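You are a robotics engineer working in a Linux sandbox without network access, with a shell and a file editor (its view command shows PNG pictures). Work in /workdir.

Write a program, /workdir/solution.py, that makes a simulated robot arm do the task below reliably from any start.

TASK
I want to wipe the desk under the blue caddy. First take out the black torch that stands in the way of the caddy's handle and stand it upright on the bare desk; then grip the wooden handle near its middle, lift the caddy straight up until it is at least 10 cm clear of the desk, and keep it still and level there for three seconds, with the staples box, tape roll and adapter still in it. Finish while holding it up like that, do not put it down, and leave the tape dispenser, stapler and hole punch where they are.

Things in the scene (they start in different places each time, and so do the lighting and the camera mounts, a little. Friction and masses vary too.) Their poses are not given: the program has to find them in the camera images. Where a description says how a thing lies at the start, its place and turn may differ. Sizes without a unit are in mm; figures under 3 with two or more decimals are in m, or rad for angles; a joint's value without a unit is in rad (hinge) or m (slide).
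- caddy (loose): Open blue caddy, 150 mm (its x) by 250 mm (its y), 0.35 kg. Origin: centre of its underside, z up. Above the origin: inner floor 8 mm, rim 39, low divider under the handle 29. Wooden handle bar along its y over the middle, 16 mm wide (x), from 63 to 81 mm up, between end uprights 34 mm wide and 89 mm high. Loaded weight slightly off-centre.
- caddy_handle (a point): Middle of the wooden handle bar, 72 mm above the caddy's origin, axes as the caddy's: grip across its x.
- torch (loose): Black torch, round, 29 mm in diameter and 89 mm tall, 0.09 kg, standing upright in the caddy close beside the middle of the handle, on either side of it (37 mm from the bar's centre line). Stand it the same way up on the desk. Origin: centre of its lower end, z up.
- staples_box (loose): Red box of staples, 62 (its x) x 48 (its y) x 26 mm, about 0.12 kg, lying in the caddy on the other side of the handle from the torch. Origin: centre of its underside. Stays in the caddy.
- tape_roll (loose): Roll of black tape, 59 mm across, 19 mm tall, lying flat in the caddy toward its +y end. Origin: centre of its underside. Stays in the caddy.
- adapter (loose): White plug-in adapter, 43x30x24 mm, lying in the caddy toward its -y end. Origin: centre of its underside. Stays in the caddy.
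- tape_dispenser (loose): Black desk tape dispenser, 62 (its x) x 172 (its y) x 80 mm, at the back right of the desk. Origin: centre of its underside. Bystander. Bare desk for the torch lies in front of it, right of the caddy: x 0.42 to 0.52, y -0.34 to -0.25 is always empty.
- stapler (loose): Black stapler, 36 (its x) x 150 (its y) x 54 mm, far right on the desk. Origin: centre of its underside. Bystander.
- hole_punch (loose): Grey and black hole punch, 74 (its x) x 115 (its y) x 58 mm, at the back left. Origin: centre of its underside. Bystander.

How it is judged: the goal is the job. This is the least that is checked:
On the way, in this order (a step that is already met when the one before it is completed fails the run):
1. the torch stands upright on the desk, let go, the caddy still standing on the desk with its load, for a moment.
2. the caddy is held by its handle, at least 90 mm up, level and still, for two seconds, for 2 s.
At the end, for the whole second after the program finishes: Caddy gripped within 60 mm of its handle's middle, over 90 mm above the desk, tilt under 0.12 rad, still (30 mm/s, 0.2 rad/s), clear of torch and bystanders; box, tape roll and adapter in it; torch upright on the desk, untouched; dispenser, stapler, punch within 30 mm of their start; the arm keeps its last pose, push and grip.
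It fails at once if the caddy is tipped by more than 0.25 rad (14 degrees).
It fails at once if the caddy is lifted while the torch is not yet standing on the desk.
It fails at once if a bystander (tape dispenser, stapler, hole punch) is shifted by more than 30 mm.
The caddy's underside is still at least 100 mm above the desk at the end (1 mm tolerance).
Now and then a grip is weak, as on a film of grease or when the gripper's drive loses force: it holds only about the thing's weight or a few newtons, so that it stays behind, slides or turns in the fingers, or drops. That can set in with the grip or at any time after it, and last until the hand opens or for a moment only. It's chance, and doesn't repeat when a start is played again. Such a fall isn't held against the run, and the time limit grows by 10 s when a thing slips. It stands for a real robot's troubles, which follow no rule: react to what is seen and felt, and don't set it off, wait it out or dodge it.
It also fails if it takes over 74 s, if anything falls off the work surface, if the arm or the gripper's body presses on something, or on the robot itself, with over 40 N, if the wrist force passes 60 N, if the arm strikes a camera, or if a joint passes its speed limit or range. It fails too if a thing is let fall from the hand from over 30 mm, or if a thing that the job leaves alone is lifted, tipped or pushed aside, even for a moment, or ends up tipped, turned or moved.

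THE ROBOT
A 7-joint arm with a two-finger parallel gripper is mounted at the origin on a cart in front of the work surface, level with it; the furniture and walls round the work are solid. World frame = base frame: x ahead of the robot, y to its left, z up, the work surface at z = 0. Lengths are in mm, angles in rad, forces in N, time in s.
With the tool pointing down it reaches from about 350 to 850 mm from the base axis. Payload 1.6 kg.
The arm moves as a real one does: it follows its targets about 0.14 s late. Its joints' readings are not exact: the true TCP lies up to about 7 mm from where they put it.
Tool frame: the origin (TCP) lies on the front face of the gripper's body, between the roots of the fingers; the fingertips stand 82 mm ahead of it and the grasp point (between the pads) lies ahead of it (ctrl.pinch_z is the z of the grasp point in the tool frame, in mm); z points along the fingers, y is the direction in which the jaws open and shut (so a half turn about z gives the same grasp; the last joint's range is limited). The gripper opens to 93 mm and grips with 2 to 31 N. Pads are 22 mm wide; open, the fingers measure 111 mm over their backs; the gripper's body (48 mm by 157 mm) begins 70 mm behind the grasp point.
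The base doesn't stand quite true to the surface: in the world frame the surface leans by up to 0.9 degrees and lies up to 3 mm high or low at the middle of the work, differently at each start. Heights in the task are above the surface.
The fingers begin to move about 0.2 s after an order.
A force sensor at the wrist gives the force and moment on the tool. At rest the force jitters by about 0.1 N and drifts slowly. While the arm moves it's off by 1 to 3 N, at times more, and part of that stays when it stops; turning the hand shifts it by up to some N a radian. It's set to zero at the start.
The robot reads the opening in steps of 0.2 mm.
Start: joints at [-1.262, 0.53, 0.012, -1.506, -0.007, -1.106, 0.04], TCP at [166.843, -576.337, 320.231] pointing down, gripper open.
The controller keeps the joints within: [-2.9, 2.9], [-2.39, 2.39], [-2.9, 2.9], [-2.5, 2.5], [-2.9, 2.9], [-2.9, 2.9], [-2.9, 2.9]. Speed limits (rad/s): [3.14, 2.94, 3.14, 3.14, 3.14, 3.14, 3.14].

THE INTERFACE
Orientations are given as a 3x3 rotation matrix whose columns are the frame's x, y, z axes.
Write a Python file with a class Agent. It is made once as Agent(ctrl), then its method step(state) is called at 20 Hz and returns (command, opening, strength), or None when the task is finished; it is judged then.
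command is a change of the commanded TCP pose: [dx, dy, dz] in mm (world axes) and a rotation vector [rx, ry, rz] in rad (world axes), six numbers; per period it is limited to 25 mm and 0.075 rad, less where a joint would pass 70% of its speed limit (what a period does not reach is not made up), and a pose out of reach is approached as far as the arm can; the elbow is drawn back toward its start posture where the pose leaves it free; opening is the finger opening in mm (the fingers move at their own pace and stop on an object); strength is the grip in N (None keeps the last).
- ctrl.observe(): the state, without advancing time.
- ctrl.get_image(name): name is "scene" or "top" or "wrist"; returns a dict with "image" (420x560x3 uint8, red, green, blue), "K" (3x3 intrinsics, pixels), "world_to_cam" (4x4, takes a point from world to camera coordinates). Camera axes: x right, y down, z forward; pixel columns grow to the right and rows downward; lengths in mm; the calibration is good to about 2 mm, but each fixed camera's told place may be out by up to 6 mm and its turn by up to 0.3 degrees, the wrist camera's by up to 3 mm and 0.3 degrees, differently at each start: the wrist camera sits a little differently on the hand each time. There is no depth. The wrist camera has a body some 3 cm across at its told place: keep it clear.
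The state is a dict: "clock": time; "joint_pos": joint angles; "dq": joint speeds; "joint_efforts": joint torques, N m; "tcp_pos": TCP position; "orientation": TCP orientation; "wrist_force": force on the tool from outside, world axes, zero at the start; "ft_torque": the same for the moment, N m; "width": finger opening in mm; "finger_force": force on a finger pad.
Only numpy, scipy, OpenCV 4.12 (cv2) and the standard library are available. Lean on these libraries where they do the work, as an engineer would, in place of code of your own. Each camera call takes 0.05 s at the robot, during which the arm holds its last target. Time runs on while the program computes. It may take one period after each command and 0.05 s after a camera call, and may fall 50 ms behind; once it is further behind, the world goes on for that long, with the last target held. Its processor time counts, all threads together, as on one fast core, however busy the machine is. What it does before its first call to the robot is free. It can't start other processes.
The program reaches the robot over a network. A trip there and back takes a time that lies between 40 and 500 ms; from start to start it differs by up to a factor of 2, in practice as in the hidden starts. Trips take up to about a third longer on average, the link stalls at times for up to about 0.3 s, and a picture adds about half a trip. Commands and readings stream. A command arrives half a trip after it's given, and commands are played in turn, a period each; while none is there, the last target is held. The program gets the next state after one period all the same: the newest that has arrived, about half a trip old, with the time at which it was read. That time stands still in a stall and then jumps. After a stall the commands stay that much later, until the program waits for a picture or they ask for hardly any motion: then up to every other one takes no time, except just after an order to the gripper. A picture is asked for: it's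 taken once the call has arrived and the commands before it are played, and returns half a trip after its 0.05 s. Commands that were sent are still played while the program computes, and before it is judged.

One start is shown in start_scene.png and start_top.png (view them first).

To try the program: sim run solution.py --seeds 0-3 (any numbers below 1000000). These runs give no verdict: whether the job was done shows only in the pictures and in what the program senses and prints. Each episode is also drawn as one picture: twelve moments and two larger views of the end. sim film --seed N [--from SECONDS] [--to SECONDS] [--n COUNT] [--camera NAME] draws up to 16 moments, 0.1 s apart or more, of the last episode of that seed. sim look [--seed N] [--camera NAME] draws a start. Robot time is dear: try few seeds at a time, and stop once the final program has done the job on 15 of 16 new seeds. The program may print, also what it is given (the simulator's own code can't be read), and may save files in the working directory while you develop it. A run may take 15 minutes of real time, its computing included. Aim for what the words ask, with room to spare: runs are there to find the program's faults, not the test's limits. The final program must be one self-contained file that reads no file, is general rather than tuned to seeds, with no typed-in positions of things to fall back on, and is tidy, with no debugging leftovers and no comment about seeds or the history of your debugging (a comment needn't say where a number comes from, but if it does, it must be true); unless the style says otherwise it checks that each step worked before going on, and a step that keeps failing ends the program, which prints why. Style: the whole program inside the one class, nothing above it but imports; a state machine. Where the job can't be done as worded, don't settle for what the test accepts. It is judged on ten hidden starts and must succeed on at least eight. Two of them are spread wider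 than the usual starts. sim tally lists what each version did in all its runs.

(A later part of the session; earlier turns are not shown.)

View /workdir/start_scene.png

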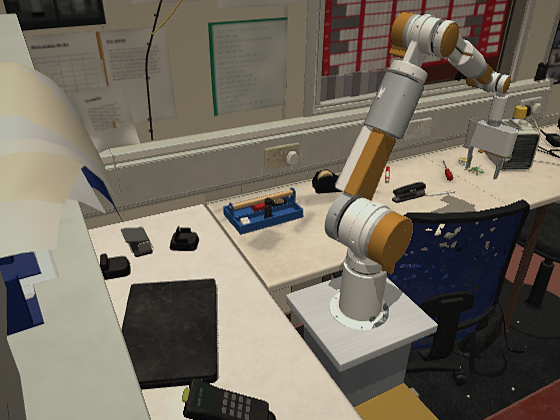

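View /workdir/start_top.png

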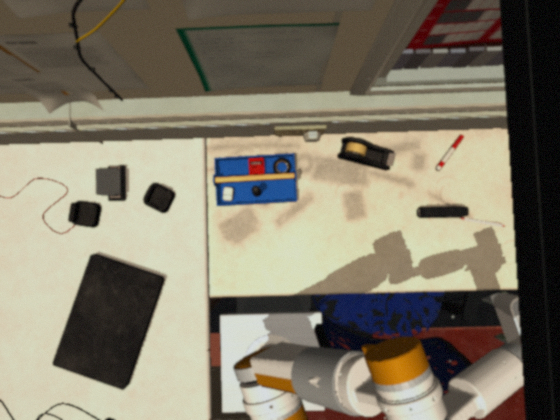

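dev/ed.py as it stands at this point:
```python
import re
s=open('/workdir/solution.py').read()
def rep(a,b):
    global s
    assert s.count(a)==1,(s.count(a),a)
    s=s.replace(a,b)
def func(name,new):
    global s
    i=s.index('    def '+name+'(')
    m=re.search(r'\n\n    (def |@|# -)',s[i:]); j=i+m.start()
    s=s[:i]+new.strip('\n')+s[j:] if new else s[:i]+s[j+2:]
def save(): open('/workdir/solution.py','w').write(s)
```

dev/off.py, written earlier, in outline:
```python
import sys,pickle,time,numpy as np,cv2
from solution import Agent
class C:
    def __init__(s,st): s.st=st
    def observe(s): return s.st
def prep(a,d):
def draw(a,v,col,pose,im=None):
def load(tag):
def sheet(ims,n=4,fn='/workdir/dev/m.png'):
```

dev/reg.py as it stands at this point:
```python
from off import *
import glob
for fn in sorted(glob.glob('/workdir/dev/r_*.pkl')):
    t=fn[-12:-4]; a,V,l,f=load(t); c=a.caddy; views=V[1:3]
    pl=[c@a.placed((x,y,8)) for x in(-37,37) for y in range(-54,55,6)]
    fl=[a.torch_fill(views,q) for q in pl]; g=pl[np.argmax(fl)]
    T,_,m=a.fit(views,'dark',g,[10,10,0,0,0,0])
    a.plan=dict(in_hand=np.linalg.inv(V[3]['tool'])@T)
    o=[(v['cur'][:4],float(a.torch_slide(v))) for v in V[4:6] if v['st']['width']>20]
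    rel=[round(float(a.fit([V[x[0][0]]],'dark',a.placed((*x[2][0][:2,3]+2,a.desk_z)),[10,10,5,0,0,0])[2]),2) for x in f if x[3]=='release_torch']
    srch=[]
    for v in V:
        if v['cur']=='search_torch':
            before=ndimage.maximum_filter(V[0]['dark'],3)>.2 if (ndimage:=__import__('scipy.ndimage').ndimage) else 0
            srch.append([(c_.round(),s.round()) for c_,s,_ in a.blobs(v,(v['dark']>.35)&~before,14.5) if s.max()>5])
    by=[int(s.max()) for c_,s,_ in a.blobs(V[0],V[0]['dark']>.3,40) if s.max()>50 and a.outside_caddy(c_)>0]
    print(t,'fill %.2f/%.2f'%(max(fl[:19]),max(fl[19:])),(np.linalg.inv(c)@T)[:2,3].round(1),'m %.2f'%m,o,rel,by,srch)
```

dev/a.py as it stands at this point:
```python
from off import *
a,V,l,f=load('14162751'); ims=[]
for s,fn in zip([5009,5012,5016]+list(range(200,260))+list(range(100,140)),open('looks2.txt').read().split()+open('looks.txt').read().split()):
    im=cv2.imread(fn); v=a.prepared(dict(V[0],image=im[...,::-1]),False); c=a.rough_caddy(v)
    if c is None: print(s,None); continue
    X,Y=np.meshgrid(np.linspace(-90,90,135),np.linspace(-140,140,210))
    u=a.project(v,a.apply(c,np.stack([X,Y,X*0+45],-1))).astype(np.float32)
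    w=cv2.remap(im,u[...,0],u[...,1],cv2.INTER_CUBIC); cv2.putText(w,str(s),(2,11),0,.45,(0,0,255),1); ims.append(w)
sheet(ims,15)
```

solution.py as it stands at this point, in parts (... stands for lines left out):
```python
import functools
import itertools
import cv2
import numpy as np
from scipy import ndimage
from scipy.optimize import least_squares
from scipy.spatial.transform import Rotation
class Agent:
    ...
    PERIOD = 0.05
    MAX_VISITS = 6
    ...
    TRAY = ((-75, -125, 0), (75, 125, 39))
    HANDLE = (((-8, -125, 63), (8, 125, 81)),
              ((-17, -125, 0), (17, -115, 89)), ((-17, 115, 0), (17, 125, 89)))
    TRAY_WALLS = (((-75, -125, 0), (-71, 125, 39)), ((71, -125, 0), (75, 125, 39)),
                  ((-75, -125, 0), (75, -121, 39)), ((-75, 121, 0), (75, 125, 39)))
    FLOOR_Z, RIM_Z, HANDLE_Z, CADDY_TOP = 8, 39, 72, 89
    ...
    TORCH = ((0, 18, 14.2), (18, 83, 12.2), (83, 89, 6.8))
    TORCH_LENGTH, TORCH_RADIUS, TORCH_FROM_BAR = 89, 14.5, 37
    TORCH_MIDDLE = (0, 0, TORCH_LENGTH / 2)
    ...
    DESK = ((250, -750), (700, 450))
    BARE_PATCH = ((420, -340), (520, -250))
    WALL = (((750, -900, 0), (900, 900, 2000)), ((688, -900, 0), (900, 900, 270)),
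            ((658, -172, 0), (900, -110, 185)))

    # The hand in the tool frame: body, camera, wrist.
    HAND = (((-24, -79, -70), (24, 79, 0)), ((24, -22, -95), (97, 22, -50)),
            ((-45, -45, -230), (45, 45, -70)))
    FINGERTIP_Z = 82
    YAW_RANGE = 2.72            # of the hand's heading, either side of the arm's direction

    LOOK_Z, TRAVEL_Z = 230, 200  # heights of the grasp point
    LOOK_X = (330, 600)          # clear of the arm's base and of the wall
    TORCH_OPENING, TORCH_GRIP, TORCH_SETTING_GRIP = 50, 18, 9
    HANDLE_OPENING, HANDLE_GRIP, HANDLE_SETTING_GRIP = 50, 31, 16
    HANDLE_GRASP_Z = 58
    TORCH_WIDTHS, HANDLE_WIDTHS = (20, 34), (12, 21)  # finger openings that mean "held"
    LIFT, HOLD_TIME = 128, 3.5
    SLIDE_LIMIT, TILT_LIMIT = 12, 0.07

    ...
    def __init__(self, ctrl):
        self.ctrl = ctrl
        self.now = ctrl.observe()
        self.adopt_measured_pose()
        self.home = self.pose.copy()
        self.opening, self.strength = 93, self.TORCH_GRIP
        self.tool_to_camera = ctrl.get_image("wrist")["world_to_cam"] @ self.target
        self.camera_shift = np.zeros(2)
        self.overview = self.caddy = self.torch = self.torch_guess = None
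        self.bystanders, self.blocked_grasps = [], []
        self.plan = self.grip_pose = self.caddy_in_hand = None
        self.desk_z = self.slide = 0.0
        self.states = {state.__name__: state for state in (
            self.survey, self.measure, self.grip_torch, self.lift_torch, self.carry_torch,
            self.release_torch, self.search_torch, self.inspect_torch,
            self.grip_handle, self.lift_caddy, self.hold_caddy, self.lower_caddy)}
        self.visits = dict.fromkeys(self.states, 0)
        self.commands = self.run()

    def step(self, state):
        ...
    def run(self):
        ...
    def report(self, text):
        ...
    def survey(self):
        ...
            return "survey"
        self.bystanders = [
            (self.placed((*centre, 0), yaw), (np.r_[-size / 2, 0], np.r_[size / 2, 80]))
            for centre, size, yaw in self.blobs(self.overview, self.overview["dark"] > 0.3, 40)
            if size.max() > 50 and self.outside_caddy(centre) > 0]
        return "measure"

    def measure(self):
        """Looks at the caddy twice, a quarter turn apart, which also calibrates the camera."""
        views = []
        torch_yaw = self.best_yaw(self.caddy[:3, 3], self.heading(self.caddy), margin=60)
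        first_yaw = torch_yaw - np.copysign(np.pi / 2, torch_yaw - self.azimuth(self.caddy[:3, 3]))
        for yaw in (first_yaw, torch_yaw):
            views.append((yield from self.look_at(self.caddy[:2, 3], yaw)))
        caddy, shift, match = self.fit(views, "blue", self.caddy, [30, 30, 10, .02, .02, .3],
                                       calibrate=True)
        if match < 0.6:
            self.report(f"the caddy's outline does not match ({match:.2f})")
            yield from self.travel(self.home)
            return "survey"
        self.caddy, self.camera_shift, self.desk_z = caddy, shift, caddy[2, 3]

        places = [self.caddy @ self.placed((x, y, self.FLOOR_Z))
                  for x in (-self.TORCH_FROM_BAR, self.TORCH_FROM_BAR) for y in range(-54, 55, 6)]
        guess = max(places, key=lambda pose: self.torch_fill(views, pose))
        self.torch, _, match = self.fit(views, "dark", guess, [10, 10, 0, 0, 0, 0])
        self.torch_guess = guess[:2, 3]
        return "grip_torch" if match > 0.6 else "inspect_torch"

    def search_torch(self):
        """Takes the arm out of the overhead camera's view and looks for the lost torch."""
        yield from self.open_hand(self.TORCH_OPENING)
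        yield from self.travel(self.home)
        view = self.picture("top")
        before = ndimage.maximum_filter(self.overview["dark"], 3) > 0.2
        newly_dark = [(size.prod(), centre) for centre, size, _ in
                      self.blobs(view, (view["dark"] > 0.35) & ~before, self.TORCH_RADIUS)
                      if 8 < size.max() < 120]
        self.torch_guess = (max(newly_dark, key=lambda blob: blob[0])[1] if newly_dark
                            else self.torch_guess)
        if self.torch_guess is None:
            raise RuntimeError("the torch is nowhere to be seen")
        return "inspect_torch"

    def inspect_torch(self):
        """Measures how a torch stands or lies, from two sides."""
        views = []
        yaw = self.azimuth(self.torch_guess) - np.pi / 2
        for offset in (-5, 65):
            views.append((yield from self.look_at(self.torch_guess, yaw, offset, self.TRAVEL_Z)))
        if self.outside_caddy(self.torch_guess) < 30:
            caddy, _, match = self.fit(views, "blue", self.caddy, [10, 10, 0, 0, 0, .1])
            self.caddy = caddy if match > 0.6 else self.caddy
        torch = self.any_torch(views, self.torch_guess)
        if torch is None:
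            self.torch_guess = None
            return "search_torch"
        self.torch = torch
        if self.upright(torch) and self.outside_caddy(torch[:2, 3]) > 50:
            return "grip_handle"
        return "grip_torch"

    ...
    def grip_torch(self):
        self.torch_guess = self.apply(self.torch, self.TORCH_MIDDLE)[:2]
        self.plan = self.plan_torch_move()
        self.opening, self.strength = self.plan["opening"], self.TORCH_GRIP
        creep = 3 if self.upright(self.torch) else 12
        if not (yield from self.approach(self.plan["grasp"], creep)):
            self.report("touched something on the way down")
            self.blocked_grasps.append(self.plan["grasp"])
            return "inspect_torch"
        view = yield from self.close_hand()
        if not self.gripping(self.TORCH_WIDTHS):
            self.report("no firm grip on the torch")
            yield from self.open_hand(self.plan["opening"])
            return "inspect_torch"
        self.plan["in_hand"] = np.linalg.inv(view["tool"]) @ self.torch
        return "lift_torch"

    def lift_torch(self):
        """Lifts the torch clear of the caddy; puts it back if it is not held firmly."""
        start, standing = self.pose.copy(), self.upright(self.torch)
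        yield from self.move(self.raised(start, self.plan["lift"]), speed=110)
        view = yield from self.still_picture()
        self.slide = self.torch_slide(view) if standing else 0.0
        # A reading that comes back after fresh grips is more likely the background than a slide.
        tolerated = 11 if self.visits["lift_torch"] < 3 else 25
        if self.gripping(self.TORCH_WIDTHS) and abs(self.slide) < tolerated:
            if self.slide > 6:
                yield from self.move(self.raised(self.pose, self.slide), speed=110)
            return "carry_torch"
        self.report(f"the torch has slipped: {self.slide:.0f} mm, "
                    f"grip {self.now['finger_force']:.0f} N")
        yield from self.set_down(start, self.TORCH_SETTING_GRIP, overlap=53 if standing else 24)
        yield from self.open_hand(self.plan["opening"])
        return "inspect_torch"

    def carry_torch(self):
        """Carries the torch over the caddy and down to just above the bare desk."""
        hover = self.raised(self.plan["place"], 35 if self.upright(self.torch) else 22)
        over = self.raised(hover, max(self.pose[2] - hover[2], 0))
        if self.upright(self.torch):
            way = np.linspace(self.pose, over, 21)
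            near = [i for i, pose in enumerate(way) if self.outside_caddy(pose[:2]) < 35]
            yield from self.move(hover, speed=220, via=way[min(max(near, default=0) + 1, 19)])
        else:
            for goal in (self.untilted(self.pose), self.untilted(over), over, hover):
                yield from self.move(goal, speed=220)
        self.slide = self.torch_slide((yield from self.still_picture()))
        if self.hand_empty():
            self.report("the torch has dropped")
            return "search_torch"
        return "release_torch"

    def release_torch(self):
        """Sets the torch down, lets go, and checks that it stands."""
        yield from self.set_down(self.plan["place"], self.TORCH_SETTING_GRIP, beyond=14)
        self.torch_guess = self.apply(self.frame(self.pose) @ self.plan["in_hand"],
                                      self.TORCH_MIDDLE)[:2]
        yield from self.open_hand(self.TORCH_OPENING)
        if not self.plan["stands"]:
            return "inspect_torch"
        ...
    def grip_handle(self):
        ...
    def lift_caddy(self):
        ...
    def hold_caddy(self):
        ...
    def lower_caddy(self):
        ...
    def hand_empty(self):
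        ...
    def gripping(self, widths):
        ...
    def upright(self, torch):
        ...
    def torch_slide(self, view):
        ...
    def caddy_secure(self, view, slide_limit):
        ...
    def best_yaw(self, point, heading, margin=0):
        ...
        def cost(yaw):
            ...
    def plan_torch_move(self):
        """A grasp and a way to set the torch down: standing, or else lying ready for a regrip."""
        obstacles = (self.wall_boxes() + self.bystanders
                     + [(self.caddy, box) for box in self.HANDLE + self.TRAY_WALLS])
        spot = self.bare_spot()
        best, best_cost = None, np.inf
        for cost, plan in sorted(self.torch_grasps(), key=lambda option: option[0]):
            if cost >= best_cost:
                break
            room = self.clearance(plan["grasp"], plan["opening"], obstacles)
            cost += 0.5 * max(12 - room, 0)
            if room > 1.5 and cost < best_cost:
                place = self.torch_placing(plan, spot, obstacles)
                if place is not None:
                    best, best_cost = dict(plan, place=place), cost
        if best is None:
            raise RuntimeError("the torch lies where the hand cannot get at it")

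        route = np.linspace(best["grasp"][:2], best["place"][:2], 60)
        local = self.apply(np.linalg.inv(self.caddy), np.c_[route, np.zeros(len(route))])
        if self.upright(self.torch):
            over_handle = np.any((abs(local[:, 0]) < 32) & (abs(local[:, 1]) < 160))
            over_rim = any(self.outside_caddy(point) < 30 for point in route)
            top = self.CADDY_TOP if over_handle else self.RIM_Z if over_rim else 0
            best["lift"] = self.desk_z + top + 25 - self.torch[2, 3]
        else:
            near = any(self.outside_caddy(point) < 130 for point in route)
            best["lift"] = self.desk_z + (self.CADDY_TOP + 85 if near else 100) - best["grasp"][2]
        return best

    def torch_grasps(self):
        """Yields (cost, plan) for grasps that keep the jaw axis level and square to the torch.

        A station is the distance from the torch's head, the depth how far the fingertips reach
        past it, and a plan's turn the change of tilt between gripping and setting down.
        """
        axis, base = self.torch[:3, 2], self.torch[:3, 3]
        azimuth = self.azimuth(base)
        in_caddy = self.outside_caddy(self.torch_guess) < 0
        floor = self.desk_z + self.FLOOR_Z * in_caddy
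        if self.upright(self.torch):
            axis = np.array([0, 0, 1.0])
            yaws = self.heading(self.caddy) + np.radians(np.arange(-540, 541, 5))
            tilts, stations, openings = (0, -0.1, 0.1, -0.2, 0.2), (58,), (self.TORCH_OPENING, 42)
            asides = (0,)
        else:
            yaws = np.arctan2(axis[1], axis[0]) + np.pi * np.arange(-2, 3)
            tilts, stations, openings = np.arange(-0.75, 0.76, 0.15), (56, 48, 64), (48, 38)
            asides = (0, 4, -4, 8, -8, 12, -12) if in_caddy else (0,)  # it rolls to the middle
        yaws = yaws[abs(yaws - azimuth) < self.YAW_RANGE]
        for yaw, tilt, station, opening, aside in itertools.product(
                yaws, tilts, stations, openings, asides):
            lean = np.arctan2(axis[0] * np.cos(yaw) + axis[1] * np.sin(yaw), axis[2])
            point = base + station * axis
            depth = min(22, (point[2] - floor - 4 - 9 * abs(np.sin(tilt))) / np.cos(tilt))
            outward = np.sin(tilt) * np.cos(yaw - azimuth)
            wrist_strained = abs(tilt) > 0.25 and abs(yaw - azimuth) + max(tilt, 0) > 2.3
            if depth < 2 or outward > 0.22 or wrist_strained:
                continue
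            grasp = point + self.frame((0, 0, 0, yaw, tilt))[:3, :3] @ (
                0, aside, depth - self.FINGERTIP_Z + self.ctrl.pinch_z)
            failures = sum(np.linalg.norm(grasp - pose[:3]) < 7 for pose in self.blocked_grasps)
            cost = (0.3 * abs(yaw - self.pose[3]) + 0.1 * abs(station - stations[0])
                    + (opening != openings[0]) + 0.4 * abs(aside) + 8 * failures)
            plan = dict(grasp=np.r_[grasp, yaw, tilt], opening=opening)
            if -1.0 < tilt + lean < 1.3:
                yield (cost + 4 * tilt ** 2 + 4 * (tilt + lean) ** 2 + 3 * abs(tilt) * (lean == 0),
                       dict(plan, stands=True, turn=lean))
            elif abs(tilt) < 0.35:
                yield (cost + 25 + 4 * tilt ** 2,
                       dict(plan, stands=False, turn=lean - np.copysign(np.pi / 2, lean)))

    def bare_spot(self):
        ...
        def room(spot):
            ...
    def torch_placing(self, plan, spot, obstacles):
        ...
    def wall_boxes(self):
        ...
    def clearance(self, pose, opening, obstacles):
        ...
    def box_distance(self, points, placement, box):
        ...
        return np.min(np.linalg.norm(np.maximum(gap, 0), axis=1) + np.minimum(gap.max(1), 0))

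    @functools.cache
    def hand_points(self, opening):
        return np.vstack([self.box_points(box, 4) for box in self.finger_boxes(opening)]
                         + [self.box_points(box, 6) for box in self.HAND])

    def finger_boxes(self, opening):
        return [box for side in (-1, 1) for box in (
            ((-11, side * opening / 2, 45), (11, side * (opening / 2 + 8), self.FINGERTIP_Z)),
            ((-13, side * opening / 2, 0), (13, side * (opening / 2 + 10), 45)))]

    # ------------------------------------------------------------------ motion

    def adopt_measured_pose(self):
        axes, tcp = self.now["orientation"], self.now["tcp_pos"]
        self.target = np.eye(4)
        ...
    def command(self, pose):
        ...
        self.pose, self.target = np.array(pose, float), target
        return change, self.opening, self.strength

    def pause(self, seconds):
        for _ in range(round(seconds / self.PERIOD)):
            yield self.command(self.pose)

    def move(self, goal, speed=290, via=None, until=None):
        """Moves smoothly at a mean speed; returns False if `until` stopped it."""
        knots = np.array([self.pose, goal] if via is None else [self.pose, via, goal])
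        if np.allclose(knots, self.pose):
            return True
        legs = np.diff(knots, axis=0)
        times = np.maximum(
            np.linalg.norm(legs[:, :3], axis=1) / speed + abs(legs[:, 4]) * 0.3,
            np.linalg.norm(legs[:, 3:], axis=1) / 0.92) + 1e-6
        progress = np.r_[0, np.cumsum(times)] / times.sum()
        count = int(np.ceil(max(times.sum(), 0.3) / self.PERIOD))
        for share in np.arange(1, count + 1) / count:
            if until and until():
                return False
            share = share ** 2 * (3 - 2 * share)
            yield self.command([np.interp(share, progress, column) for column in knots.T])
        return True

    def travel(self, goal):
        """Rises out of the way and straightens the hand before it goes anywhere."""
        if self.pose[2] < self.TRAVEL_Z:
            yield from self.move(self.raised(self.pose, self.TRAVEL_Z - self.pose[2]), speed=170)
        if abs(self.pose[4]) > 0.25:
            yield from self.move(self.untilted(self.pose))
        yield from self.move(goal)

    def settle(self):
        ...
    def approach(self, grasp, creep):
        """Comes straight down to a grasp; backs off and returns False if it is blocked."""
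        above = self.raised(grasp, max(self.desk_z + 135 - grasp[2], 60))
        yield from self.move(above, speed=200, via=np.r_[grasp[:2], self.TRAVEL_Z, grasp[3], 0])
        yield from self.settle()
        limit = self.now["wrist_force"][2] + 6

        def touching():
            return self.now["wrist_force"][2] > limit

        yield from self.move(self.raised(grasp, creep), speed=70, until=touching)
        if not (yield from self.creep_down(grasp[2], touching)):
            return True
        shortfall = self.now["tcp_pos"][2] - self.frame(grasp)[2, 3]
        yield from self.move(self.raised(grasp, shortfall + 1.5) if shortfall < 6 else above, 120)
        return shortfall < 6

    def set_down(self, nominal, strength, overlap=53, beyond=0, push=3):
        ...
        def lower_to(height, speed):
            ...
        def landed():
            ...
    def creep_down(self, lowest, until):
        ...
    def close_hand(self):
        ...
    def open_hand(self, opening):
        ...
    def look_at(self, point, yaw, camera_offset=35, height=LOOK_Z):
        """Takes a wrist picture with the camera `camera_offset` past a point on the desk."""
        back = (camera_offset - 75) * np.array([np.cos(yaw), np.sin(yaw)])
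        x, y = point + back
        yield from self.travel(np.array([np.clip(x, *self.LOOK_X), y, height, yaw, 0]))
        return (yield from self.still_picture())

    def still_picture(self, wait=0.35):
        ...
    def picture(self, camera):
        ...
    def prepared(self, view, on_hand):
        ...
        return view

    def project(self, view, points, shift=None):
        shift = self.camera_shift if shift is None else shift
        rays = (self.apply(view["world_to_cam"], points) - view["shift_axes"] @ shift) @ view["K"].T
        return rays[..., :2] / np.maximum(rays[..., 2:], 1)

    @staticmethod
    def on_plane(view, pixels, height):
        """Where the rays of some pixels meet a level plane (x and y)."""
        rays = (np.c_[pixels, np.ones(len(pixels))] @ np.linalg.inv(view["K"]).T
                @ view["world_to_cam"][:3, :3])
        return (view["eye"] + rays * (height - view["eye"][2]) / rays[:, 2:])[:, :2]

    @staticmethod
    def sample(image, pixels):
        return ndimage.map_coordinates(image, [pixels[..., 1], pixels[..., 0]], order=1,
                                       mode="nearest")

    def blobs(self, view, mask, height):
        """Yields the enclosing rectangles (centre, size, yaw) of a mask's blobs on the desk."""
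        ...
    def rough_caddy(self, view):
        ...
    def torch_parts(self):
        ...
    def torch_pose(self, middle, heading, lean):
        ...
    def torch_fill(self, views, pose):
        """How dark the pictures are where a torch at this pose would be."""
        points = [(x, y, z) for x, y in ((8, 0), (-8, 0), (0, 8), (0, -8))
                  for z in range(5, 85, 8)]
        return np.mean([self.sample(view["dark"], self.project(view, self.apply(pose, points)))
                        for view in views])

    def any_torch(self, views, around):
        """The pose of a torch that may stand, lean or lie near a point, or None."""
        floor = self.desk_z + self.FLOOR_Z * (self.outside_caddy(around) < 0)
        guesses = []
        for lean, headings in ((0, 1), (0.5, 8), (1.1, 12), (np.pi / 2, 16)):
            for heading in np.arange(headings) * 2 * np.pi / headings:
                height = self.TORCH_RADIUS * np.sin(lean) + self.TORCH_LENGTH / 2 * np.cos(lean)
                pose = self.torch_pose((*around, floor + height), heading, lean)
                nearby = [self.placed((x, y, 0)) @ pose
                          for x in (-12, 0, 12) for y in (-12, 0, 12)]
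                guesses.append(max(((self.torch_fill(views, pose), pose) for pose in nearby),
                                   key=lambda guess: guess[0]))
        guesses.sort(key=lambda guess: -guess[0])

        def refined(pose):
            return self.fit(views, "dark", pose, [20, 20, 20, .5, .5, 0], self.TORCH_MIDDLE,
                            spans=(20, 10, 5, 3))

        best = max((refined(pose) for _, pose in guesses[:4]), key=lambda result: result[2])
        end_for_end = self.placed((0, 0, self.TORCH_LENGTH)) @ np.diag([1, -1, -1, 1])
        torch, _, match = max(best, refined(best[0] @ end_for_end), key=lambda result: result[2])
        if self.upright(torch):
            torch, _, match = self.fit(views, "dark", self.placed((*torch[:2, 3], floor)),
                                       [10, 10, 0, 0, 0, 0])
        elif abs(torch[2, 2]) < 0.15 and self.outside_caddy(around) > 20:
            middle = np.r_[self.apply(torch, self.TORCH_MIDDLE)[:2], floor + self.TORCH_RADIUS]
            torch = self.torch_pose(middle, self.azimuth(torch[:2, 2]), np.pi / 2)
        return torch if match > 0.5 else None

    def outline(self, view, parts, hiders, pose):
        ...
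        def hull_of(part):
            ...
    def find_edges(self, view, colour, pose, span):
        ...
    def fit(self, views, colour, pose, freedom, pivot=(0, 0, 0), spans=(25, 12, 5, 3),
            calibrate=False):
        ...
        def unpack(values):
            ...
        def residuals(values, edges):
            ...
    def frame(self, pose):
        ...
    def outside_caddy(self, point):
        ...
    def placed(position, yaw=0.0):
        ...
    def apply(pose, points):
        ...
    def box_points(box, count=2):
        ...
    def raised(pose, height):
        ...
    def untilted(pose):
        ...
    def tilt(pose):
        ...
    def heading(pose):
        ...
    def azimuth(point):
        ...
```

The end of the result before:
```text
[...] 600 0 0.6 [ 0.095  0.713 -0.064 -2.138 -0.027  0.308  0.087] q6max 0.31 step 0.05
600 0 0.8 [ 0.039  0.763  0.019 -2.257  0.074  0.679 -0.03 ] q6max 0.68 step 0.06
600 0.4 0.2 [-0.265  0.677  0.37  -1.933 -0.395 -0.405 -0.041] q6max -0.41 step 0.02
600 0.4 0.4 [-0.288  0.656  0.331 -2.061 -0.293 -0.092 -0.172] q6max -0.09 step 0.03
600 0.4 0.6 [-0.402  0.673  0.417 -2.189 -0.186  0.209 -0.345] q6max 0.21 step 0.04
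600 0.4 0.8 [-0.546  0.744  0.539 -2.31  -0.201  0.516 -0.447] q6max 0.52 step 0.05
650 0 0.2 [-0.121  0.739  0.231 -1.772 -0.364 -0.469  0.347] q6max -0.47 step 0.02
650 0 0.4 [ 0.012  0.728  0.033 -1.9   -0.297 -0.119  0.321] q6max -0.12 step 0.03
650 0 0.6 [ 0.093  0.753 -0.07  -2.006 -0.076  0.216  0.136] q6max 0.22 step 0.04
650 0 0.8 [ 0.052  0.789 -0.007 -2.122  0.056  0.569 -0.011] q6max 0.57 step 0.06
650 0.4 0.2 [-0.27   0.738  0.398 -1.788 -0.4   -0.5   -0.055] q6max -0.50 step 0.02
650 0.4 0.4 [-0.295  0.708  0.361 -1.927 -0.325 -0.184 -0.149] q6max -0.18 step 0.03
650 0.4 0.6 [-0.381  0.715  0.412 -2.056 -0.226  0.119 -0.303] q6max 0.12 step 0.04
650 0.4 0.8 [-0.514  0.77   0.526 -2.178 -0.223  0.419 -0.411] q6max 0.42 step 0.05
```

```bash
cd /workdir/dev; python3 - <<'E'
from ed import *
func('measure','''
    def measure(self):
        """Looks at the caddy twice, a quarter turn apart, which also calibrates the camera."""
        centre = self.caddy[:2, 3]
        across = self.best_yaw(centre, self.heading(self.caddy), margin=60)
        along = across - np.copysign(np.pi / 2, across - self.azimuth(centre))
        views = [(yield from self.look_at(centre, along, 65)),
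                 (yield from self.look_at(centre, across, 35))]
        caddy, shift, match = self.fit(views, "blue", self.caddy, [30, 30, 10, .02, .02, .3],
                                       calibrate=True)
        if match < 0.6:
            self.report(f"the caddy's outline does not match ({match:.2f})")
            yield from self.travel(self.home)
            return "survey"
        self.caddy, self.camera_shift, self.desk_z = caddy, shift, caddy[2, 3]
        self.torch, match = self.torch_in_caddy(views)
        self.torch_guess = self.torch[:2, 3]
        return "grip_torch" if match > 0.7 else "inspect_torch"
''')
func('search_torch','''
    def search_torch(self):
        """Looks from above for a new dark thing; without one, the torch is still in the caddy."""
        yield from self.open_hand(self.TORCH_OPENING)
        yield from self.travel(self.home)
        view = self.picture("top")
        before = ndimage.maximum_filter(self.overview["dark"], 3) > 0.2
        newly_dark = [(size.prod(), centre) for centre, size, _ in
                      self.blobs(view, (view["dark"] > 0.35) & ~before, self.TORCH_RADIUS)
                      if 8 < size.max() < 120]
        if newly_dark:
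            self.torch_guess = max(newly_dark, key=lambda blob: blob[0])[1]
            return "inspect_torch"
        if self.visits["measure"] > 2:
            raise RuntimeError("the torch is nowhere to be seen")
        return "measure"
''')
rep('''            self.torch_guess = None
            return "search_torch"''','''            return "search_torch"''')
rep('''    def any_torch(''','''    def torch_in_caddy(self, views):
        """The pose and match of the most torch-like dark thing standing beside the handle."""
        places = [self.caddy @ self.placed((x, y, self.FLOOR_Z))
                  for x in (-self.TORCH_FROM_BAR, self.TORCH_FROM_BAR) for y in range(-105, 106, 5)]
        fills = np.reshape([self.torch_fill(views, pose) for pose in places], (2, -1))
        peaks = np.flatnonzero(fills == ndimage.maximum_filter1d(fills, 7, axis=1))
        darkest = sorted(peaks, key=lambda index: -fills.flat[index])[:4]
        fits = [self.fit(views, "dark", places[index], [10, 10, 0, 0, 0, 0], spans=(15, 8, 4, 3))
                for index in darkest]
        torch, _, match = max(fits, key=lambda fit: fit[2] * self.torch_fill(views, fit[0]))
        return torch, match

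    def any_torch(''')
rep('''        creep = 3 if self.upright(self.torch) else 12
''','''        creep = 55 if self.plan["room"] < 6 else 3 if self.upright(self.torch) else 12
''')
func('carry_torch','''
    def carry_torch(self):
        """Carries the torch away from the wall, over the caddy, and down near the bare desk."""
        hover = self.raised(self.plan["place"], 35 if self.upright(self.torch) else 22)
        over = self.raised(hover, max(self.pose[2] - hover[2], 0))
        start = self.off_wall(self.pose)
        if self.upright(self.torch):
            way = np.linspace(start, over, 21)
            near = [i for i, pose in enumerate(way) if self.outside_caddy(pose[:2]) < 35]
            past_caddy = way[min(max(near, default=0) + 1, 19)]
            yield from self.move(hover, speed=220, via=[start, past_caddy])
        else:
            for goal in (self.untilted(start), self.untilted(over), over, hover):
                yield from self.move(goal, speed=220)
        self.slide = self.torch_slide((yield from self.still_picture()))
        if self.hand_empty():
            self.report("the torch has dropped")
            return "search_torch"
        return "release_torch"
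''')
rep('''        route = np.linspace(best["grasp"][:2], best["place"][:2], 60)
''','''        start = self.off_wall(best["grasp"])
        route = np.r_[np.linspace(best["grasp"], start, 15), np.linspace(start, best["place"], 60)]
        route = route[:, :2]
''')
rep('dict(plan, place=place), cost','dict(plan, place=place, room=room), cost')
rep('''        obstacles = (self.wall_boxes() + self.bystanders
                     + [(self.caddy, box) for box in self.HANDLE + self.TRAY_WALLS])
''','''        obstacles = (self.wall_boxes() + [(self.caddy, box) for box in self.HANDLE + self.TRAY_WALLS]
                     + self.bystanders)
'''.replace('''(self.wall_boxes() + [(self.caddy, box) for box in self.HANDLE + self.TRAY_WALLS]
                     + self.bystanders)''','''([(self.caddy, box) for box in self.HANDLE] + self.wall_boxes()
                     + [(self.caddy, box) for box in self.TRAY_WALLS] + self.bystanders)'''))
func('clearance','''
    def clearance(self, pose, opening, obstacles, too_little=-np.inf):
        """The least distance of the hand, coming straight down to a pose, from some boxes."""
        points = self.apply(self.frame(pose), self.hand_points(opening))
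        least = np.inf
        for obstacle in obstacles:
            least = min(least, self.box_distance(points, *obstacle))
            if least < too_little:
                break
        return least
''')
rep('''            room = self.clearance(plan["grasp"], plan["opening"], obstacles)
''','''            room = self.clearance(plan["grasp"], plan["opening"], obstacles, too_little=1.5)
''')
rep('''            yaws = self.heading(self.caddy) + np.radians(np.arange(-540, 541, 5))
            tilts, stations, openings = (0, -0.1, 0.1, -0.2, 0.2), (58,), (self.TORCH_OPENING, 42)
            asides = (0,)
''','''            yaws = self.heading(self.caddy) + np.radians(np.arange(-540, 541, 7.5))
            tilts = (0, -0.1, 0.1, -0.2, 0.2, -0.35, 0.35, 0.5, 0.65)
            stations, openings, asides = (58, 72), (self.TORCH_OPENING, 42, 35), (0,)
''')
rep('''            outward = np.sin(tilt) * np.cos(yaw - azimuth)
            wrist_strained = abs(tilt) > 0.25 and abs(yaw - azimuth) + max(tilt, 0) > 2.3
            if depth < 2 or outward > 0.22 or wrist_strained:
''','''            outward = np.sin(tilt) * np.cos(yaw - azimuth)
            arm_folded = outward > 0.1 and np.hypot(*point[:2]) - 290 * outward < 410
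            wrist_strained = abs(tilt) > 0.25 and abs(yaw - azimuth) + max(tilt, 0) > 2.3
            if depth < 2 or arm_folded or wrist_strained:
''')
rep('+ (opening != openings[0]) + 0.4','+ 0.12 * (openings[0] - opening) + 0.4')
func('finger_boxes','''
    def finger_boxes(self, opening):
        return [((-width, side * opening / 2, root), (width, side * (opening / 2 + 9), tip))
                for side in (-1, 1) for width, root, tip in ((11, 45, self.FINGERTIP_Z), (13, 0, 45))]
'''.replace('''                for side in (-1, 1) for width, root, tip in ((11, 45, self.FINGERTIP_Z), (13, 0, 45))]''','''                for width, root, tip in ((11, 45, self.FINGERTIP_Z), (13, 0, 45))
                for side in (-1, 1)]'''))
rep('def move(self, goal, speed=290, via=None, until=None):','def move(self, goal, speed=290, via=(), until=None):')
rep('np.array([self.pose, goal] if via is None else [self.pose, via, goal])','np.array([self.pose, *via, goal])')
rep('''        if abs(self.pose[4]) > 0.25:
            yield from self.move(self.untilted(self.pose))
''','''        if abs(self.pose[4]) > 0.25 or self.pose[0] > self.FREE_X:
            yield from self.move(self.untilted(self.off_wall(self.pose)))
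''')
rep('''        yield from self.move(above, speed=200, via=np.r_[grasp[:2], self.TRAVEL_Z, grasp[3], 0])
''','''        high = self.raised(grasp, self.TRAVEL_Z - grasp[2])
        yield from self.move(above, speed=200, via=[self.untilted(self.off_wall(high)), high])
''')
rep('''        x, y = point + back
        yield from self.travel(np.array([np.clip(x, *self.LOOK_X), y, height, yaw, 0]))
''','''        x, y = point + back
        yield from self.travel(self.off_wall([max(x, self.NEAREST_X), y, height, yaw, 0]))
''')
rep('''    LOOK_X = (330, 600)          # clear of the arm's base and of the wall
''','''    NEAREST_X, FREE_X = 330, 565  # between these the hand turns clear of the base and the wall
''')
rep('''    LOOK_Z, TRAVEL_Z = 230, 200  # heights''','''    LOOK_Z, TRAVEL_Z = 230, 200   # heights''')
rep('''    @staticmethod
    def untilted(''','''    def off_wall(self, pose):
        return np.r_[min(pose[0], self.FREE_X), pose[1:]]

    @staticmethod
    def untilted(''')
save()
E
cat > sweep.py <<'E'
from off import *
import sys
a,V,l,f=load('14162751'); a.picture=lambda n:V[0]; list(a.survey()); a.desk_z=0
rng=np.random.default_rng(1); n=0;bad=0;T=[];tight=0
def play(g,P):
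    for _ in g:
        P.append(a.pose.copy()); a.now=dict(a.now,tcp_pos=a.target[:3,3],orientation=a.target[:3,:3],wrist_force=np.zeros(3),width=29,clock=0)
a.torch_slide=lambda v:0
while n<300:
    c=a.placed((rng.uniform(470,590),rng.uniform(-110,180),0),rng.uniform(-3.14,3.14))
    k=a.apply(c,a.box_points(a.TRAY))
    if k[:,0].max()>692: continue
    a.caddy=c;a.torch=c@a.placed((rng.uniform(36,43),rng.uniform(-93,93),8));a.torch_guess=a.torch[:2,3]
    if a.torch[0,3]<560: continue
    n+=1
    a.pose=np.array([0,0,0,-1.29,0.]);a.pose=a.off_wall(np.r_[c[:2,3],230,a.best_yaw(c[:3,3],a.heading(c),60),0]);a.command(a.pose)
    t=time.time()
    try: p=a.plan=a.plan_torch_move()
    except RuntimeError: bad+=1;print('none',c[:2,3],a.heading(c),a.torch_guess);continue
    T.append(time.time()-t);g=p['grasp'];P=[]
    play(a.approach(g,3),P);play(a.move(a.raised(g,p['lift'])),P);play(a.carry_torch(),P)
    rw=min(a.clearance(q,p['opening'],a.wall_boxes()) for q in P[::2]);rc=a.clearance(g,p['opening'],[(c,b) for b in a.HANDLE+a.TRAY_WALLS])
    tight+=p['room']<6
    if min(rw,rc)<6 : print(c[:2,3].round(),round(a.heading(c),2),g,p['opening'],'wall %.0f caddy %.0f room %.0f'%(rw,rc,p['room']),round(T[-1],1))
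print(bad,tight,np.percentile(T,[50,90,100]))
E
python3 sweep.py; python3 - <<'E'
from off import *
import glob
for fn in sorted(glob.glob('/workdir/dev/r_*.pkl')):
    a,V,l,f=load(fn[-12:-4]); t=time.time(); T,m=a.torch_in_caddy(V[1:3]); print((np.linalg.inv(a.caddy)@T)[:2,3].round(1),round(m,2),round(time.time()-t,2))
E
```

```text
[557. 124.] -1.44 [618.013  91.018  55.8    -2.484   0.   ] 35 wall 3 caddy 3 room 3 0.9
[564. 170.] -1.6 [609.459 133.417  56.003  -1.991  -0.2  ] 50 wall 3 caddy 2 room 2 0.7
[542. 126.] 1.15 [621.793 134.723  56.418   0.887   0.35 ] 50 wall 6 caddy 4 room 4 0.6
[525.  88.] 1.58 [617.026 127.33   69.851  -2.342  -0.1  ] 35 wall 3 caddy 3 room 3 0.6
[539. -41.] 1.62 [632.346   0.278  56.418   0.053   0.35 ] 35 wall 5 caddy 2 room 2 0.6
[554. -18.] 0.56 [631.751 -62.092  56.418   0.298   0.35 ] 50 wall 2 caddy 5 room 2 0.7
[535. -45.] -1.45 [608.23  -78.063  56.003  -1.052   0.2  ] 50 wall 6 caddy 5 room 5 0.8
[558. -34.] -1.48 [646.671 -66.376  57.049   0.087   0.5  ] 35 wall 12 caddy 5 room 5 0.8
[539. -50.] -1.2 [620.157 -61.428  55.8     2.598   0.   ] 35 wall 6 caddy 6 room 6 0.7
[587. -91.] 0.21 [ 638.627 -121.244   57.049   -0.048    0.5  ] 50 wall 5 caddy 4 room 4 0.7
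[544. 179.] 1.86 [612.291 238.414  55.851  -0.891   0.1  ] 50 wall 4 caddy 5 room 4 0.7
[539.  -2.] 1.07 [637.865  -9.9    55.851  -2.73   -0.1  ] 42 wall 3 caddy 2 room 2 0.7
[546. -43.] 0.88 [618.292 -50.753  55.851   2.451  -0.1  ] 35 wall 6 caddy 5 room 5 0.9
[552. -77.] -0.56 [635.605 -20.816  56.003   2.579  -0.2  ] 50 wall 2 caddy 3 room 2 0.6
[541. 123.] 1.48 [611.739 156.972  55.851  -2.188  -0.1  ] 50 wall 2 caddy 2 room 2 0.8
[540.  69.] 0.94 [632.021  48.943  56.003  -2.596  -0.2  ] 42 wall 7 caddy 3 room 3 0.6
[562.  28.] -1.51 [619.769  -9.697  55.8    -2.559   0.   ] 35 wall 5 caddy 4 room 4 0.9
[547.  44.] -1.26 [610.561  23.231  56.003  -1.      0.2  ] 50 wall 6 caddy 6 room 6 0.6
[548. 115.] -0.84 [633.794 138.946  55.851   2.697  -0.1  ] 50 wall 5 caddy 5 room 5 0.6
0 19 [0.109 0.512 0.878]
[-40.5 -11.5] 0.9 0.2
[-36.9  -1.5] 0.94 0.15
[39.2 26.6] 0.93 0.15
[-41.6 -15.7] 0.94 0.15
[42.4 -7.9] 0.93 0.14
[37.3  2. ] 0.94 0.15
[37.3  2. ] 0.94 0.17
[-37.    6.1] 0.97 0.17
[37.3 -5.9] 0.98 0.12
[-40.6 -11.2] 0.91 0.17
[-37.    6.1] 0.97 0.14
[42.4 -7.9] 0.93 0.13
[37.3 -5.9] 0.98 0.13
```

```bash
cd /workdir/dev; python3 - <<'E'
from ed import *
rep('cost += 0.5 * max(12 - room, 0)','cost += 0.4 * max(12 - room, 0) + 1.5 * max(8 - room, 0)')
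save()
E
python3 sweep.py | tail -12; python3 - <<'E'
from off import *
d=dict(zip([5009,5012,5016]+list(range(200,260))+list(range(100,140)),open('looks2.txt').read().split()+open('looks.txt').read().split()))
ims=[]
for s in [202,219,221,222,223,226,230,233,237,238,243,246,248,249,253,256,257,102,105,136]:
    im=cv2.resize(cv2.imread(d[s])[115:265,160:360],None,fx=2,fy=2,interpolation=cv2.INTER_CUBIC);cv2.putText(im,str(s),(5,290),0,.8,(0,0,255),2);ims.append(im)
sheet(ims,5)
E
```

View /workdir/dev/m.png

```text
[564. 170.] -1.6 [610.38  126.999  71.049  -1.205   0.5  ] 50 wall 8 caddy 6 room 6 0.9
[525.  88.] 1.58 [618.407 129.404  70.418   0.93    0.35 ] 35 wall 7 caddy 4 room 4 0.6
[539. -41.] 1.62 [632.346   0.278  56.418   0.053   0.35 ] 35 wall 5 caddy 2 room 2 0.5
[558. -34.] -1.48 [646.671 -66.376  57.049   0.087   0.5  ] 35 wall 12 caddy 5 room 5 0.8
0 4 [0.095 0.474 0.991]
```

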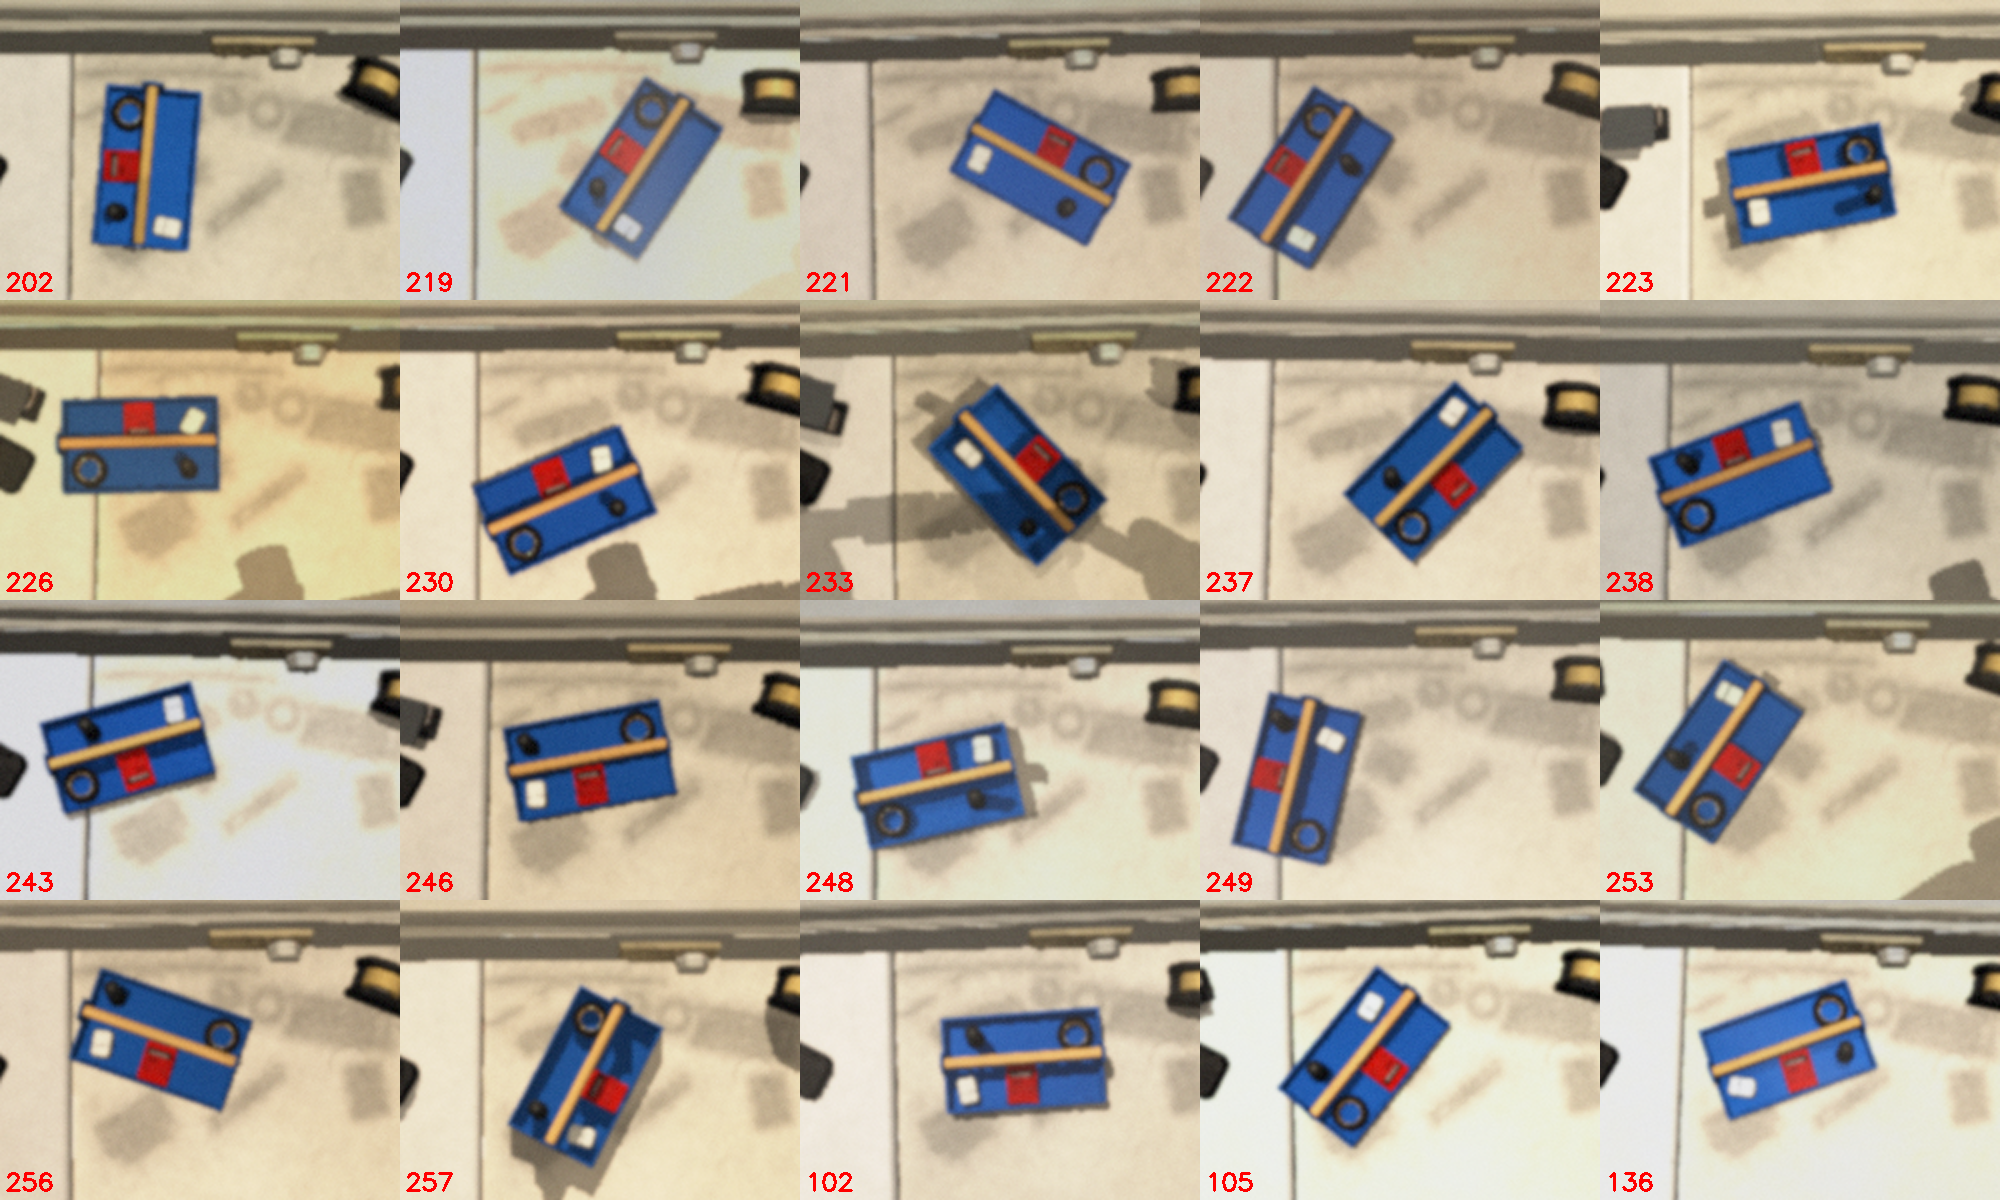

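```bash
cd /workdir; cat solution.py dev/wrap.py > dev/t.py; sim run dev/t.py --seeds 5009,5012,5016,249,256,233 | grep -v "fit blue"
```

```text
seed 5009: ran (30.24 s, 0.47 s of it while the program computed)
  peaks (forces smoothed over 0.04 s; joint_speed as a share of its limit): {'wrist_N': 19.14, 'joint_speed': 0.49}
  printed:
    tag 16100724
      0.1 s  survey
      0.2 s  measure
            fit dark [489.56 187.85   1.95] [0.   0.01 1.  ]  0.94
            fit dark [527.78  38.5    3.14] [0.   0.01 1.  ]  0.37
            fit dark [540.74  -7.35   3.51] [0.   0.01 1.  ]  0.09
            fit dark [435.04 155.27   2.33] [0.   0.01 1.  ]  0.09
      5.7 s  grip_torch
            plan [489.56 187.85  63.75   0.13   0.  ] [ 444.65 -275.17   56.54   -0.75    0.  ] 50 True 107
      9.5 s  lift_torch
            slide 0.0 28.517999999999997 18.0
     11.1 s  carry_torch
            slide 0.0 28.517999999999997 18.0
     13.8 s  release_torch
            fit dark [ 446.1  -275.46   -1.67] [0. 0. 1.]  0.99
     17.2 s  grip_handle
     22.3 s  lift_caddy
     25.4 s  hold_caddy
     28.9 s  done: the caddy hangs still, 128 mm up, tilted by 0.011 rad
            end slide 0.1 z 128.2 Fz -5.7 ff 31.0 [0.   0.01 1.  ]
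seed 5012: ran (32.36 s, 0.6 s of it while the program computed)
  peaks (forces smoothed over 0.04 s; joint_speed as a share of its limit): {'wrist_N': 18.28, 'joint_speed': 0.47}
  printed:
    tag 16100559
      0.1 s  survey
      0.3 s  measure
            fit dark [514.91 198.57   1.98] [ 0.01 -0.    1.  ]  0.97
            fit dark [443.29 183.46   2.46] [ 0.01 -0.    1.  ]  0.31
            fit dark [449.34 206.56   2.5 ] [ 0.01 -0.    1.  ]  0.2
            fit dark [505.4   58.08   1.53] [ 0.01 -0.    1.  ]  0.12
      6.2 s  grip_torch
            plan [514.91 198.57  63.78  -0.07   0.  ] [ 469.91 -274.64   55.72   -0.93    0.  ] 50 True 106
     10.2 s  lift_torch
            slide -3.5 28.517999999999997 18.0
     11.8 s  carry_torch
            slide -3.0 28.517999999999997 18.0
     14.7 s  release_torch
            fit dark [ 470.03 -274.16   -9.95] [0. 0. 1.]  0.98
     18.8 s  grip_handle
     24.2 s  lift_caddy
     27.4 s  hold_caddy
     31.0 s  done: the caddy hangs still, 128 mm up, tilted by 0.010 rad
            end slide 0.2 z 128.3 Fz -4.7 ff 31.0 [ 0.01 -0.01  1.  ]
seed 5016: ran (31.72 s, 0.4 s of it while the program computed)
  peaks (forces smoothed over 0.04 s; joint_speed as a share of its limit): {'wrist_N': 17.49, 'joint_speed': 0.4}
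  printed:
    tag 16100799
      0.1 s  survey
      0.2 s  measure
            fit dark [409.26 147.2    0.77] [0.01 0.01 1.  ]  0.96
            fit dark [554.6  200.72  -0.76] [0.01 0.01 1.  ]  0.3
            fit dark [577.37 199.19  -0.91] [0.01 0.01 1.  ]  0.19
            fit dark [501.35 183.6   -0.22] [0.01 0.01 1.  ]  0.22
      5.8 s  grip_torch
            plan [409.26 147.2   62.57  -1.33   0.  ] [ 444.5  -275.01   53.96   -2.15    0.  ] 50 True 105
      9.6 s  lift_torch
            slide -2.0 28.517999999999997 18.0
     11.1 s  carry_torch
            slide -2.0 28.517999999999997 18.0
     13.6 s  release_torch
            fit dark [ 444.72 -276.11    0.36] [0. 0. 1.]  0.99
     16.9 s  grip_handle
     23.5 s  lift_caddy
     26.7 s  hold_caddy
     30.4 s  done: the caddy hangs still, 128 mm up, tilted by 0.010 rad
            end slide 0.3 z 127.7 Fz -5.0 ff 31.0 [0.   0.01 1.  ]
seed 249: ran (31.55 s, 0.42 s of it while the program computed)
  peaks (forces smoothed over 0.04 s; joint_speed as a share of its limit): {'wrist_N': 17.85, 'joint_speed': 0.49}
  printed:
    tag 16100038
      0.1 s  survey
      0.3 s  measure
            fit dark [588.95 181.53   2.9 ] [ 0.01 -0.    1.  ]  0.97
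            fit dark [420.78 144.24   3.69] [ 0.01 -0.    1.  ]  0.34
            fit dark [376.13 148.9    3.96] [ 0.01 -0.    1.  ]  0.1
            fit dark [517.39 205.18   3.4 ] [ 0.01 -0.    1.  ]  0.12
      5.9 s  grip_torch
            plan [588.95 181.53  64.7    1.32   0.  ] [ 444.98 -274.69   57.12    0.45    0.  ] 50 True 106
      9.8 s  lift_torch
            slide -4.0 28.517999999999997 18.0
     11.3 s  carry_torch
            slide -2.5 28.517999999999997 18.0
     14.1 s  release_torch
            fit dark [ 445.73 -275.38   -5.39] [0. 0. 1.]  0.97
     18.0 s  grip_handle
     23.4 s  lift_caddy
     26.5 s  hold_caddy
     30.2 s  done: the caddy hangs still, 129 mm up, tilted by 0.006 rad
            end slide 0.0 z 128.7 Fz -5.7 ff 31.0 [ 0.   -0.01  1.  ]
seed 256: ran (31.7 s, 0.42 s of it while the program computed)
  peaks (forces smoothed over 0.04 s; joint_speed as a share of its limit): {'wrist_N': 18.95, 'joint_speed': 0.42}
  printed:
    tag 16143118
      0.1 s  survey
      0.3 s  measure
            fit dark [635.7  112.78   5.55] [-0.   -0.02  1.  ]  0.91
            fit dark [583.47 -21.42   3.3 ] [-0.   -0.02  1.  ]  0.24
            fit dark [526.6   40.63   4.02] [-0.   -0.02  1.  ]  0.16
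            fit dark [492.8  -34.9    2.74] [-0.   -0.02  1.  ]  0.01
      5.8 s  grip_torch
            plan [637.6  112.07  67.55   2.78  -0.2 ] [ 470.89 -276.87   58.24    1.67   -0.2 ] 50 True 105
      9.9 s  lift_torch
            slide -1.5 28.517999999999997 18.0
     11.7 s  carry_torch
            slide -2.0 28.517999999999997 18.0
     14.4 s  release_torch
            fit dark [ 470.18 -273.36    0.06] [0. 0. 1.]  0.97
     18.6 s  grip_handle
     23.6 s  lift_caddy
     26.8 s  hold_caddy
     30.3 s  done: the caddy hangs still, 128 mm up, tilted by 0.021 rad
            end slide 0.1 z 128.4 Fz -6.1 ff 31.0 [-0.01 -0.02  1.  ]
seed 233: ran (31.6 s, 0.25 s of it while the program computed)
  peaks (forces smoothed over 0.04 s; joint_speed as a share of its limit): {'wrist_N': 18.04, 'joint_speed': 0.4}
  printed:
    tag 16144588
      0.1 s  survey
      0.3 s  measure
            fit dark [431.85 -21.05   4.71] [-0.   -0.02  1.  ]  0.87
            fit dark [486.14 -76.82   4.01] [-0.   -0.02  1.  ]  0.36
            fit dark [474.94 -94.19   3.7 ] [-0.   -0.02  1.  ]  0.23
            fit dark [547.63 -30.36   4.93] [-0.   -0.02  1.  ]  0.26
      5.3 s  grip_torch
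            plan [431.85 -21.05  52.51  -0.85   0.  ] [ 495.43 -274.44   45.     -1.31    0.  ] 50 True 106
      9.1 s  lift_torch
            slide -2.5 28.517999999999997 18.0
     10.6 s  carry_torch
            slide -2.5 28.517999999999997 18.0
     12.4 s  release_torch
            fit dark [ 496.05 -275.16   -8.18] [0. 0. 1.]  0.95
     16.5 s  grip_handle
     23.4 s  lift_caddy
     26.6 s  hold_caddy
     30.2 s  done: the caddy hangs still, 128 mm up, tilted by 0.019 rad
            end slide 0.0 z 127.8 Fz -5.6 ff 31.0 [-0.   -0.02  1.  ]
seed 233 drawn, picture: /workdir/pics/film_42_233.png
seed 249 drawn, picture: /workdir/pics/film_42_249.png
seed 256 drawn, picture: /workdir/pics/film_42_256.png
seed 5009 drawn, picture: /workdir/pics/film_42_5009.png
seed 5012 drawn, picture: /workdir/pics/film_42_5012.png
seed 5016 drawn, picture: /workdir/pics/film_42_5016.png
6 run
```

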